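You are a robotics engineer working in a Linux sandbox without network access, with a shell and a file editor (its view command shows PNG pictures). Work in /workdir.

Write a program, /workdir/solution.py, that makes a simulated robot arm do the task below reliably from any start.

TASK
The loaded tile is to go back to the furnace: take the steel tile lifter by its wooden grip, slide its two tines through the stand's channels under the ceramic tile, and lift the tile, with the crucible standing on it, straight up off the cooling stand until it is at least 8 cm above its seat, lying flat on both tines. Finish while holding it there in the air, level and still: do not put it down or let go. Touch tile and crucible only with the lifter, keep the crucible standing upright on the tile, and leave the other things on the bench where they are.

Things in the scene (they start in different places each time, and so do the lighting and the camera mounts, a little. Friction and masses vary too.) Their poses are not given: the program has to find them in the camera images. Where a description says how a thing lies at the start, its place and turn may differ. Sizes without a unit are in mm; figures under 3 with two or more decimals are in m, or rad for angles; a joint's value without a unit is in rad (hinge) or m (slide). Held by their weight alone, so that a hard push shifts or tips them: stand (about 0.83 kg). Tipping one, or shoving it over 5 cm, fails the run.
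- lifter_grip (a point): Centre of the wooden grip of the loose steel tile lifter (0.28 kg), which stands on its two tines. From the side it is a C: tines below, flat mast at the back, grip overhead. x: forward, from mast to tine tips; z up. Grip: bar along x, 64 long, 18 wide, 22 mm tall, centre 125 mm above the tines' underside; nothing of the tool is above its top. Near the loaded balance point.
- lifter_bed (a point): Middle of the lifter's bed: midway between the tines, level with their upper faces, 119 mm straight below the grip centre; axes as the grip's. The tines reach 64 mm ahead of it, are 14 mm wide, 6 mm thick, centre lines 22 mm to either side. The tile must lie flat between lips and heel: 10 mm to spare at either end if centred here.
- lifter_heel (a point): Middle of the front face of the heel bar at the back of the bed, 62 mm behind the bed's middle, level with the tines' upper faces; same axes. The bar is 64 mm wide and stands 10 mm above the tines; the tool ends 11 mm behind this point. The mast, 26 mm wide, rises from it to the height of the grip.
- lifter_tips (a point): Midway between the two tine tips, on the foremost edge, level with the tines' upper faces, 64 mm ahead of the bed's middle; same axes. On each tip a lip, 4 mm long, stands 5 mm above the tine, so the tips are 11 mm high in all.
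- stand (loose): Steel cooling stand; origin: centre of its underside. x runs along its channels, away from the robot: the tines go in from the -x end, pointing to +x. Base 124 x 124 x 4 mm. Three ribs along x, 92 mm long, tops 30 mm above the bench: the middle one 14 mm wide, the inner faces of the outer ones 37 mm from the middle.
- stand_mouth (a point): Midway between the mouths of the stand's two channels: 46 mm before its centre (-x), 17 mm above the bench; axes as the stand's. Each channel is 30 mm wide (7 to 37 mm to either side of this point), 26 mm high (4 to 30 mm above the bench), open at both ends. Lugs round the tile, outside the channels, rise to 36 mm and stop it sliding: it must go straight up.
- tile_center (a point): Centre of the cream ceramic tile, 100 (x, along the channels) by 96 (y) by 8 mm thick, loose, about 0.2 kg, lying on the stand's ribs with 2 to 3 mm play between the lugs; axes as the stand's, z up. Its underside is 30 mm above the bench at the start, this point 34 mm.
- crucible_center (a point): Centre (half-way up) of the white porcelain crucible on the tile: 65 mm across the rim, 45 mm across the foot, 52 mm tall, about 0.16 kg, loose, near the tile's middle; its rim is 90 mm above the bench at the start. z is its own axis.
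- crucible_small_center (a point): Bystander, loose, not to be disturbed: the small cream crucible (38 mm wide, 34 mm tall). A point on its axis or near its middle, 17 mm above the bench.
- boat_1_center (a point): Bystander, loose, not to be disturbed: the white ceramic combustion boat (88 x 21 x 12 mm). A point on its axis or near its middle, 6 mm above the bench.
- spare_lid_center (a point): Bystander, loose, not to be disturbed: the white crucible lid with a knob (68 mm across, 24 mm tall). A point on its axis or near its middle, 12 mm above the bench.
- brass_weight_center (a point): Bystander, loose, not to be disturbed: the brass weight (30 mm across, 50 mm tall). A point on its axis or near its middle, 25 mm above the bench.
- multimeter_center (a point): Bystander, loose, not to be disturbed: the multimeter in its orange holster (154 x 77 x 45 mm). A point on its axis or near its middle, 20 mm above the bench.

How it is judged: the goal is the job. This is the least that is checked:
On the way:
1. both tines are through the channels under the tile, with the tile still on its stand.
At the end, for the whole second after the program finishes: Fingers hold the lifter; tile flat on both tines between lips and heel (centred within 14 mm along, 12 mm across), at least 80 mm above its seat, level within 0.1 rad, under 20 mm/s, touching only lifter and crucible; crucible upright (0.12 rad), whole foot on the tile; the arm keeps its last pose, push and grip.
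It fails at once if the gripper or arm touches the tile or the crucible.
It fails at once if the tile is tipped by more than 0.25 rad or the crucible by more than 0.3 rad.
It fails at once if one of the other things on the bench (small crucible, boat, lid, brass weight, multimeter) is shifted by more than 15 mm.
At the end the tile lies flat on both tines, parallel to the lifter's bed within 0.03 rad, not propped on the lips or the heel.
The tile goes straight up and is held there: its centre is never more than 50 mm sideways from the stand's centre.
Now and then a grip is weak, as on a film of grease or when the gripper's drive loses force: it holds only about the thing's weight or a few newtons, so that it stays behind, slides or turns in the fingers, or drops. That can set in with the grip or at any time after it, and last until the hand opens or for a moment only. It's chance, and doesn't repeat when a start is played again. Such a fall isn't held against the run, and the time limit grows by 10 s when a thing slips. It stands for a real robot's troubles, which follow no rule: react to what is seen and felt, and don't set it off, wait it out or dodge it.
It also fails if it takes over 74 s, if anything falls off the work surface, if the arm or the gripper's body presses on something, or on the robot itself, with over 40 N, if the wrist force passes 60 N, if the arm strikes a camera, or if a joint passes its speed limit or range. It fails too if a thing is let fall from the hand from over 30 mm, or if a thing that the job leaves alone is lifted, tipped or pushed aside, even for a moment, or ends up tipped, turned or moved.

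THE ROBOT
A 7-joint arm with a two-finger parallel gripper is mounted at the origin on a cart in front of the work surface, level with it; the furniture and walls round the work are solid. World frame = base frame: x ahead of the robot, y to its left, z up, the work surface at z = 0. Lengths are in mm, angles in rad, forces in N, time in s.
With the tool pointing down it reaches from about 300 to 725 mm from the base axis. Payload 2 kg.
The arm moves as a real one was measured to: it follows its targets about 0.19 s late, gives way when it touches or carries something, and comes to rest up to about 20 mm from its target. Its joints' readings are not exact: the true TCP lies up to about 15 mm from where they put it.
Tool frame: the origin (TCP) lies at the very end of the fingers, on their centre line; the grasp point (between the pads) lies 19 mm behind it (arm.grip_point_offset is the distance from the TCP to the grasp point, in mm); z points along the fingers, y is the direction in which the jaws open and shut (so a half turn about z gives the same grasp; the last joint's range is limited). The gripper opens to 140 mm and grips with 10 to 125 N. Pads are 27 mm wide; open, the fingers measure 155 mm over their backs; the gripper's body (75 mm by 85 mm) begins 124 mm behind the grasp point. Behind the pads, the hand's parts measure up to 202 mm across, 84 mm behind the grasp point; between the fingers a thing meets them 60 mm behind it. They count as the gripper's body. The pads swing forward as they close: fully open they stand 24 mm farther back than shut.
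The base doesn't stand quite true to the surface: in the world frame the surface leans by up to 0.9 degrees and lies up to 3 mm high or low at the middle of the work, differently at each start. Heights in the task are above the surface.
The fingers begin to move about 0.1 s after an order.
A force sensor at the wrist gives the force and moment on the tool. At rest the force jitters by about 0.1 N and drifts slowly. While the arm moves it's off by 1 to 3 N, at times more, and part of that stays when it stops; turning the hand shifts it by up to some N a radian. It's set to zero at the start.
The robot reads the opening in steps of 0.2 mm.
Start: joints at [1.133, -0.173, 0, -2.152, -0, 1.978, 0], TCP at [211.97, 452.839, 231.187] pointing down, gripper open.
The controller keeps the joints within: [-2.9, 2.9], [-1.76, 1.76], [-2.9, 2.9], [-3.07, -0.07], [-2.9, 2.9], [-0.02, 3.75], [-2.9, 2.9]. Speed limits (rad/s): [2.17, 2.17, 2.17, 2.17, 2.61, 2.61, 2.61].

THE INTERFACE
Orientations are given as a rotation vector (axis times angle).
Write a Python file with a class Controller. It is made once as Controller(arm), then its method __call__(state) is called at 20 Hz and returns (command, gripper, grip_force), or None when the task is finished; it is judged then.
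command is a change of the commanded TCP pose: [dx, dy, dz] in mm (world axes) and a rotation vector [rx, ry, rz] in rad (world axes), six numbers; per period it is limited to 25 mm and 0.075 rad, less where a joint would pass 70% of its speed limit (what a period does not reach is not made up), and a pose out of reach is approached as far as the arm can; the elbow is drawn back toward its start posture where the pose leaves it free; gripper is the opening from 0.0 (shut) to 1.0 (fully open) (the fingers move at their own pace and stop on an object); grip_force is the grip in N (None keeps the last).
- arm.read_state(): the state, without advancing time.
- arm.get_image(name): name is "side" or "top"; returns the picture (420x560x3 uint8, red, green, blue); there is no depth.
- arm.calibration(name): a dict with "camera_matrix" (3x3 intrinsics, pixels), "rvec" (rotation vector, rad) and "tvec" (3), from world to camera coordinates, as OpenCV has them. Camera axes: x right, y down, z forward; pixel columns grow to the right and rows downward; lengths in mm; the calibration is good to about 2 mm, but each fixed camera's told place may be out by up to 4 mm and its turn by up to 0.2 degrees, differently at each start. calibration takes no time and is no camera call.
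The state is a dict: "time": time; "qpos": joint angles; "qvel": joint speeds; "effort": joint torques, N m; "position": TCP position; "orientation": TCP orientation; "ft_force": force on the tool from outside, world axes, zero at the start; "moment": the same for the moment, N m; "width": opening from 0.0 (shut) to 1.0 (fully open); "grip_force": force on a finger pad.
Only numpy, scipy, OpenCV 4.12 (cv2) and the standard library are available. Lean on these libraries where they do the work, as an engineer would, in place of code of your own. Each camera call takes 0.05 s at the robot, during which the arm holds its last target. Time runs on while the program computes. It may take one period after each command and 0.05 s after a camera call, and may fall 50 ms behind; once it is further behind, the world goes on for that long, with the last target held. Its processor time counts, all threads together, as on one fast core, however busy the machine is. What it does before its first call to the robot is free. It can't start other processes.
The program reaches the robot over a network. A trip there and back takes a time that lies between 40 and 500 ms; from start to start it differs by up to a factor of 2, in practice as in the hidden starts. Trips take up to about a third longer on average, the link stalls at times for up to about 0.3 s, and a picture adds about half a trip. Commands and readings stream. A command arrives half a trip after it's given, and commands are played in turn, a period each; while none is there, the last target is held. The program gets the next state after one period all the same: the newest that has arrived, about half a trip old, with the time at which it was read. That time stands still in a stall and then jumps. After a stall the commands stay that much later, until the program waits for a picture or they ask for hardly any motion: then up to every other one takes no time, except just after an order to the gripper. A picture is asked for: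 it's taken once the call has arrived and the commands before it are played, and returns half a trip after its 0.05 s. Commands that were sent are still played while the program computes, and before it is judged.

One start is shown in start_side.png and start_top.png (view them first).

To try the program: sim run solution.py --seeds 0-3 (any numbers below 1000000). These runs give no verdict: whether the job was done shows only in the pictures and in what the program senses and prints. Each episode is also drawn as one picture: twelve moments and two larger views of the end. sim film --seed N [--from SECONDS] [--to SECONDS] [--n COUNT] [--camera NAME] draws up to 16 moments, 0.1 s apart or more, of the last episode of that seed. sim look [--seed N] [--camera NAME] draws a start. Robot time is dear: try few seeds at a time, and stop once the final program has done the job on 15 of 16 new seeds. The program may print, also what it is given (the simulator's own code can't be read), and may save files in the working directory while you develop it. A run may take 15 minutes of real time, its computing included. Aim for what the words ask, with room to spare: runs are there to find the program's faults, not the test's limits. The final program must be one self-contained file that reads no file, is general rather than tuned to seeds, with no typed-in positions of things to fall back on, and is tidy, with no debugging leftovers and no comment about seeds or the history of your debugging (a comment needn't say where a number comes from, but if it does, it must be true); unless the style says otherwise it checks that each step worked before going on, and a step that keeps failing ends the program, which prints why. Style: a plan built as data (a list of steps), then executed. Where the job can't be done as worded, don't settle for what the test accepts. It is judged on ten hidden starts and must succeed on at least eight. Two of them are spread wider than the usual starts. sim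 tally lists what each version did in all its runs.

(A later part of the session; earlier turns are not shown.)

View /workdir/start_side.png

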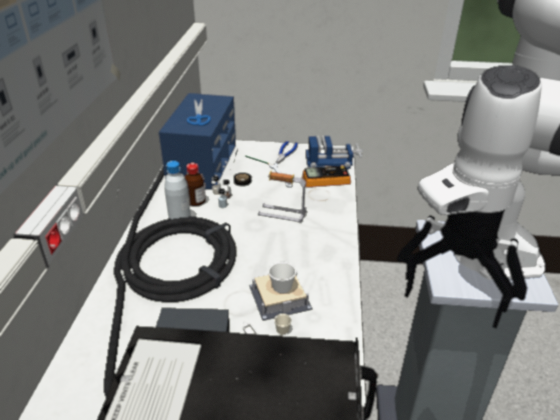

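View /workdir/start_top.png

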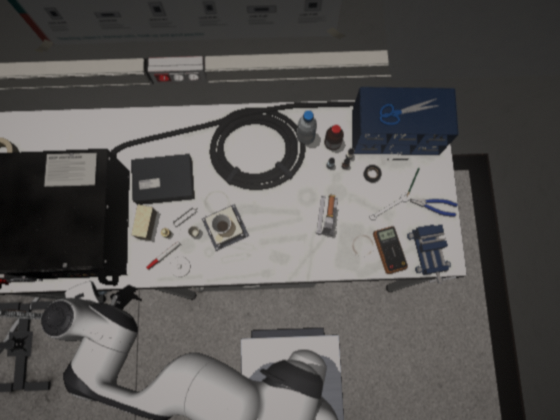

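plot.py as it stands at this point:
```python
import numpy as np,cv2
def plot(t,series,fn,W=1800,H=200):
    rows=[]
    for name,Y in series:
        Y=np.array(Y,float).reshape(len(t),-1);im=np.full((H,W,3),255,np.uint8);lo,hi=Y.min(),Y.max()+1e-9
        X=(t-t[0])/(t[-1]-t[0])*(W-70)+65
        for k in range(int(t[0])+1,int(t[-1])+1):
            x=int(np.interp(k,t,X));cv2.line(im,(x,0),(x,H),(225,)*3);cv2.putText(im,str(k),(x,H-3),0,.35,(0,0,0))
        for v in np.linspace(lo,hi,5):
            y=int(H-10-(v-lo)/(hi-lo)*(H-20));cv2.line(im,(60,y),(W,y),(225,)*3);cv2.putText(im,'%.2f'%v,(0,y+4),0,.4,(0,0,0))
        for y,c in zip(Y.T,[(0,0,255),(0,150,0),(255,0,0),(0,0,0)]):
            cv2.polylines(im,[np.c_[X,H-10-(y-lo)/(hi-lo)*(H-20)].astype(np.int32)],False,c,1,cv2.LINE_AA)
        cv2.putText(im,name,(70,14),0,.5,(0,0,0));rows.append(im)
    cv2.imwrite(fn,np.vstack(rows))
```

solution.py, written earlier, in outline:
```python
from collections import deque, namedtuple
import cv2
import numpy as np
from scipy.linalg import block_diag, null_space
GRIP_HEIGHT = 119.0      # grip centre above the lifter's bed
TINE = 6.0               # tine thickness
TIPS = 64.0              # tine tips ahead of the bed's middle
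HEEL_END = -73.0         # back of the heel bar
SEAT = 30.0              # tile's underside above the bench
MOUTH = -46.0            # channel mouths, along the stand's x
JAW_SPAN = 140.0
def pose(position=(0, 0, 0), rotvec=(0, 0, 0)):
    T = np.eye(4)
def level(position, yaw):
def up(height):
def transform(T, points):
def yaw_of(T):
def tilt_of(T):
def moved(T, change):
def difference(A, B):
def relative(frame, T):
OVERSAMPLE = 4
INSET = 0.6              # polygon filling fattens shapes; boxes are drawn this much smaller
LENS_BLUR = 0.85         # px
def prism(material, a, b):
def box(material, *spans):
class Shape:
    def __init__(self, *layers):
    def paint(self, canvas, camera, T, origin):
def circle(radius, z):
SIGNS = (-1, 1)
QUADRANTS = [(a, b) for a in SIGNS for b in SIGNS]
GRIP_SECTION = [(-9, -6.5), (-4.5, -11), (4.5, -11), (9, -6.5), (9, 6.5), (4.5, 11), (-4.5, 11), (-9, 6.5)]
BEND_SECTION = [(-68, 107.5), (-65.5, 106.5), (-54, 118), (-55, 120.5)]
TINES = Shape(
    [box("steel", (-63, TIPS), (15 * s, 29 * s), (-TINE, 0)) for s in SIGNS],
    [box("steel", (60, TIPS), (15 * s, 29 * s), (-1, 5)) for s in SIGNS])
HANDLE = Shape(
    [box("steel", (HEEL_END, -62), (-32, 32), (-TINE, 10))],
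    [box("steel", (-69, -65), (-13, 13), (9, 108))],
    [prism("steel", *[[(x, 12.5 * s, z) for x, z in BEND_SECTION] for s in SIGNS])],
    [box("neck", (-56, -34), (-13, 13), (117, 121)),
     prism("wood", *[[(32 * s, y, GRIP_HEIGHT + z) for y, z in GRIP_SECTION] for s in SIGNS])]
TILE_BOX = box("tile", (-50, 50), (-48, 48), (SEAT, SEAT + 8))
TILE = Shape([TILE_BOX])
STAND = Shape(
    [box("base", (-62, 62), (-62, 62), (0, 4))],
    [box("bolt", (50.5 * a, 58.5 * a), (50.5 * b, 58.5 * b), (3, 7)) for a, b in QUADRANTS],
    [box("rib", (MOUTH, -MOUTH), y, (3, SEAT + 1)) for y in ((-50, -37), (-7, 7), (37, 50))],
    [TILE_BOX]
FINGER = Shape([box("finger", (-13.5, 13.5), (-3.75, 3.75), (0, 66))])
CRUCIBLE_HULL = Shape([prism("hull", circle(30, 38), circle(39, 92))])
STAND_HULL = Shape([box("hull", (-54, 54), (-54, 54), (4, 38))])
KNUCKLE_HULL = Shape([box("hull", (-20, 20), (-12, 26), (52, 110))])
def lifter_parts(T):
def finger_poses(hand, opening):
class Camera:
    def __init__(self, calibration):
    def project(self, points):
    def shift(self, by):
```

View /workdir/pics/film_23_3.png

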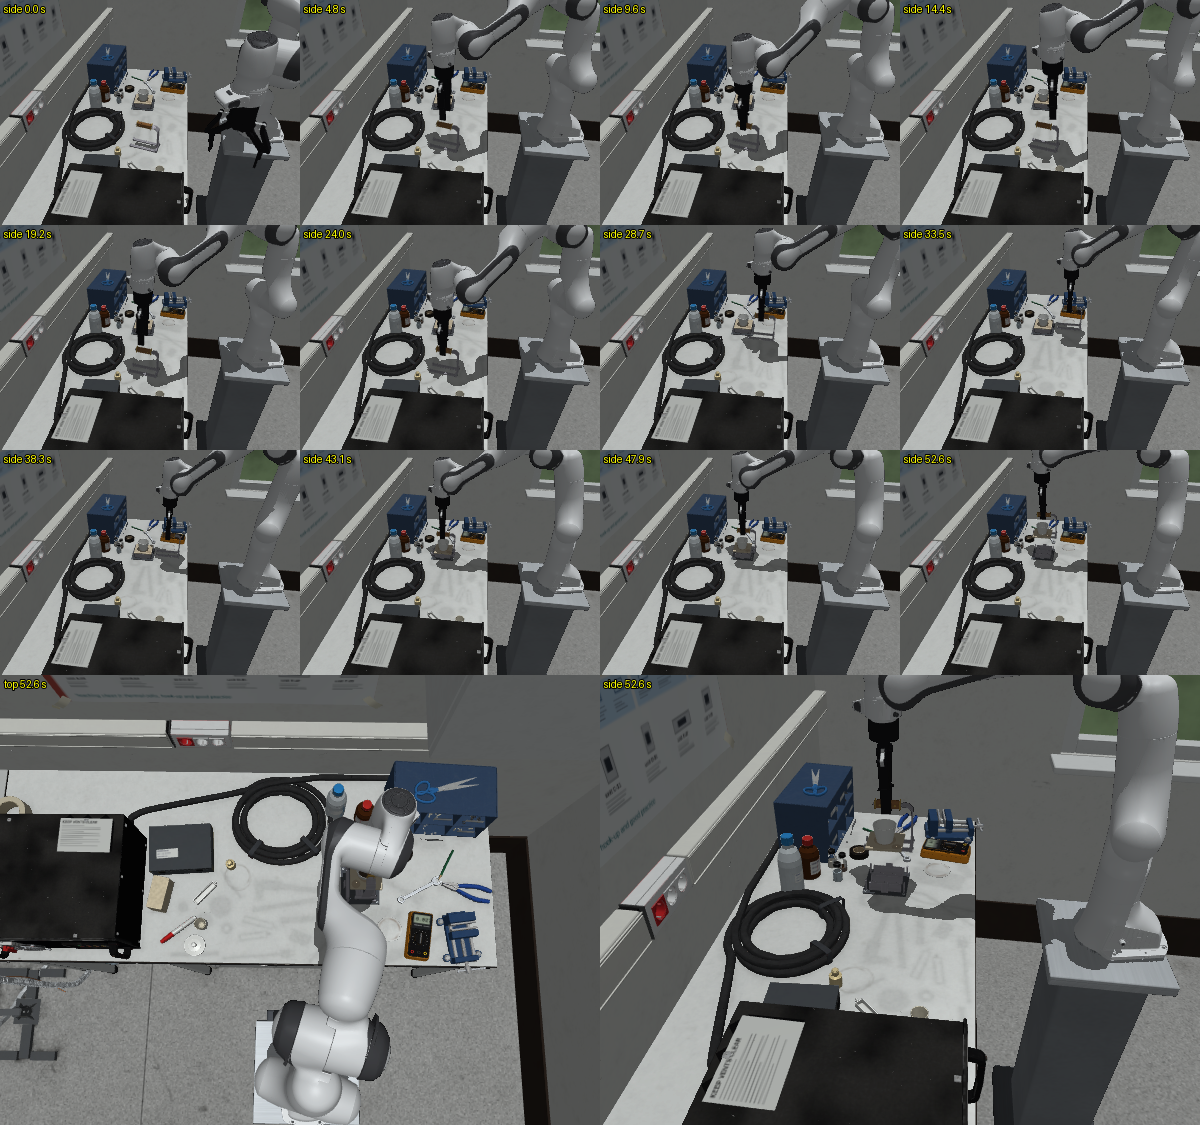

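```bash
cd /workdir; cat > fr.py <<'E'
from solution import *;import pickle,sys
from plot import plot
np.set_printoptions(precision=4,suppress=True,linewidth=200)
DH=[(0,333,0),(0,0,-1),(0,316,1),(82.5,0,1),(-82.5,384,-1),(0,0,1),(88,0,1)]
def kin(q,p):
    T=np.eye(4);J=[]
    for (a,d,al),t in zip(DH,q):
        T=T@pose((a,0,0),(al*np.pi/2,0,0))@level((0,0,d),t);J.append(np.r_[np.cross(T[:3,2],p-T[:3,3]),T[:3,2]])
    return np.array(J).T,T
for sd in sys.argv[1:]:
    L=pickle.load(open('logs/s%s.pkl'%sd,'rb'))['log']
    s=np.zeros(7);A=[];b=[];t=[];W=np.array([1,1,1,300,300,300]);ok=[]
    for i in range(10,len(L)):
        st=L[i][0];J,T=kin(st['qpos'],st['position'])
        if i%400==0:print(transform(np.linalg.inv(T),st['position']))
        s=np.clip(s+(st['qpos']-L[i-1][0]['qpos'])/0.0007,-1,1)
        R=pose(st['position'],st['orientation'])@FLIP
        e=np.mean([difference(R,L[i-k][2]) for k in(5,6,7,8)],0)
        F=np.mean([L[i-k][0]['ft_force'] for k in range(4)],0)
        A.append(np.c_[-J*s,(J*(J[:3].T@F/1000))[:,[1,3,5]],np.eye(6)[:,:3]]*W[:,None]);b.append(e*W);t.append(st['time']);ok.append(np.abs(st['qvel']).max()<.25 and np.abs(st['qvel']).max()>.02)
    A,b,ok=np.array(A),np.array(b),np.array(ok);c=np.linalg.lstsq(A[ok].reshape(-1,13),b[ok].ravel(),rcond=None)[0]
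    print(sd,c,b[ok].std(0),(b-A@c)[ok].std(0))
plot(np.array(t),[('e%d'%k,np.c_[b[:,k],(A@c)[:,k]].clip(-20,20)) for k in range(6)],'o1.png')
E
python3 fr.py 3
```

View /workdir/o1.png

```text
[ -0.     -0.    350.866]
[  0.     -0.    350.866]
3 [ 0.      0.0039  0.0022  0.004   0.0099  0.0119  0.0129  0.005   0.0021 -0.036  -2.0201  2.1449 -4.81  ] [3.8112 3.5253 6.1998 3.5217 3.3516 4.7562] [3.3449 2.2939 2.3407 1.9401 2.4233 3.1342]
```

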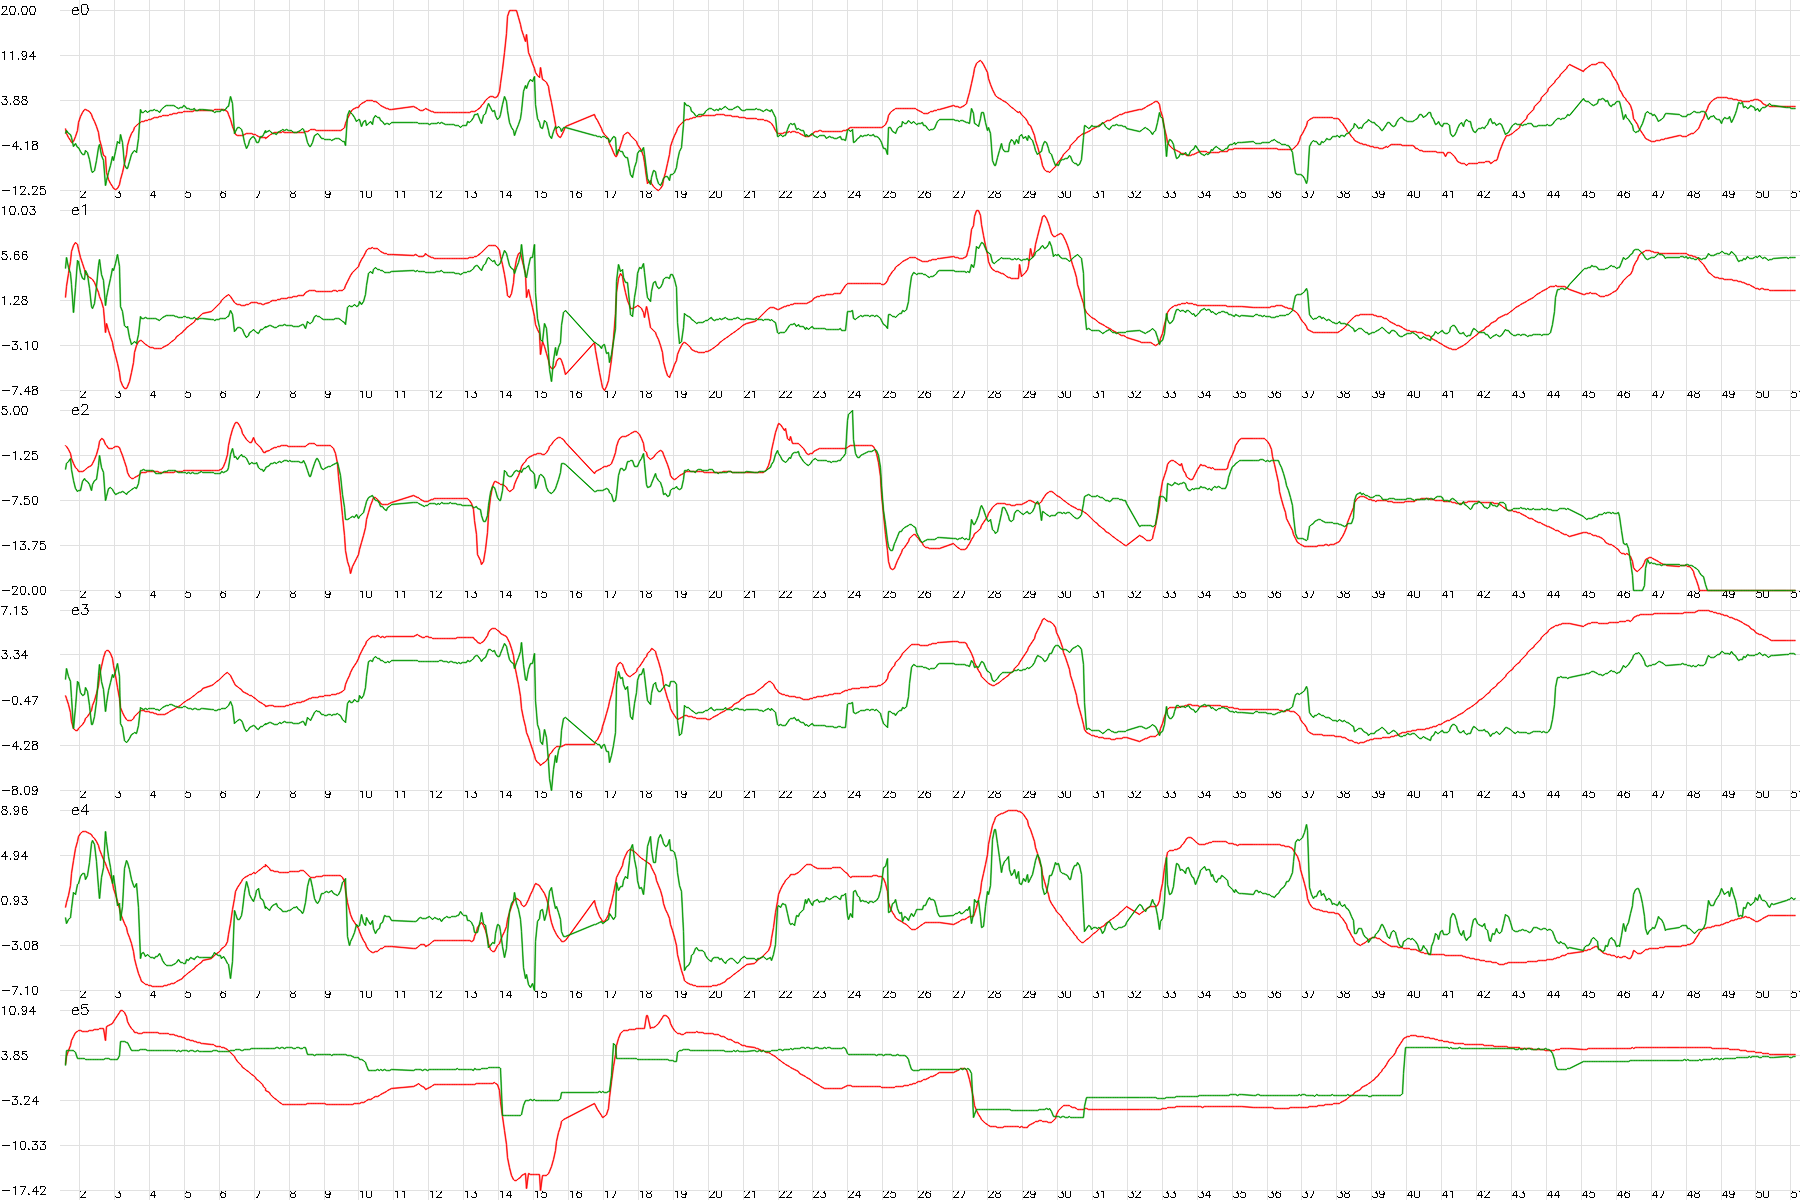

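```bash
cd /workdir; cat > zoom.py <<'E'
from solution import *;import pickle,sys
o=[]
for a in sys.argv[1:]:
    sd,i=a.split(':');d=pickle.load(open('logs/s%s.pkl'%sd,'rb'));k=d['looks'][int(i)]
    cam=Camera(d['cal']['side']);cam.T=k['T'];cam.centre=np.linalg.inv(cam.T)[:3,3];E=HandEstimate(18.8)
    im=d['pics'][k['pic']][1];u,v=cam.project(k['reading'][:3,3]-[0,0,45]).astype(int);Z=7;h=44
    c=cv2.resize(((im[v-h:v+h,u-h:u+h,::-1]/255)**.7*255).astype(np.uint8),None,fx=Z,fy=Z,interpolation=cv2.INTER_CUBIC);c0=c.copy()
    for x,col in((k['x0'],(0,0,255)),(k['x'],(0,255,0))):
        for line in [[(64,22,0),(-67,22,0),(-67,-22,0),(64,-22,0)],[(-67,0,10),(-67,0,107),(-55,0,119),(35,0,119)]]:
            cv2.polylines(c,[((cam.project(transform(E.lifter(k['reading'],x),line))-[u-h,v-h]+.5)*Z-.5).astype(np.int32)],False,col,1)
    o.append(np.vstack([c0,c]))
cv2.imwrite('o2.png',np.hstack(o))
E
python3 zoom.py 3:5 3:6 3:8
```

View /workdir/o2.png

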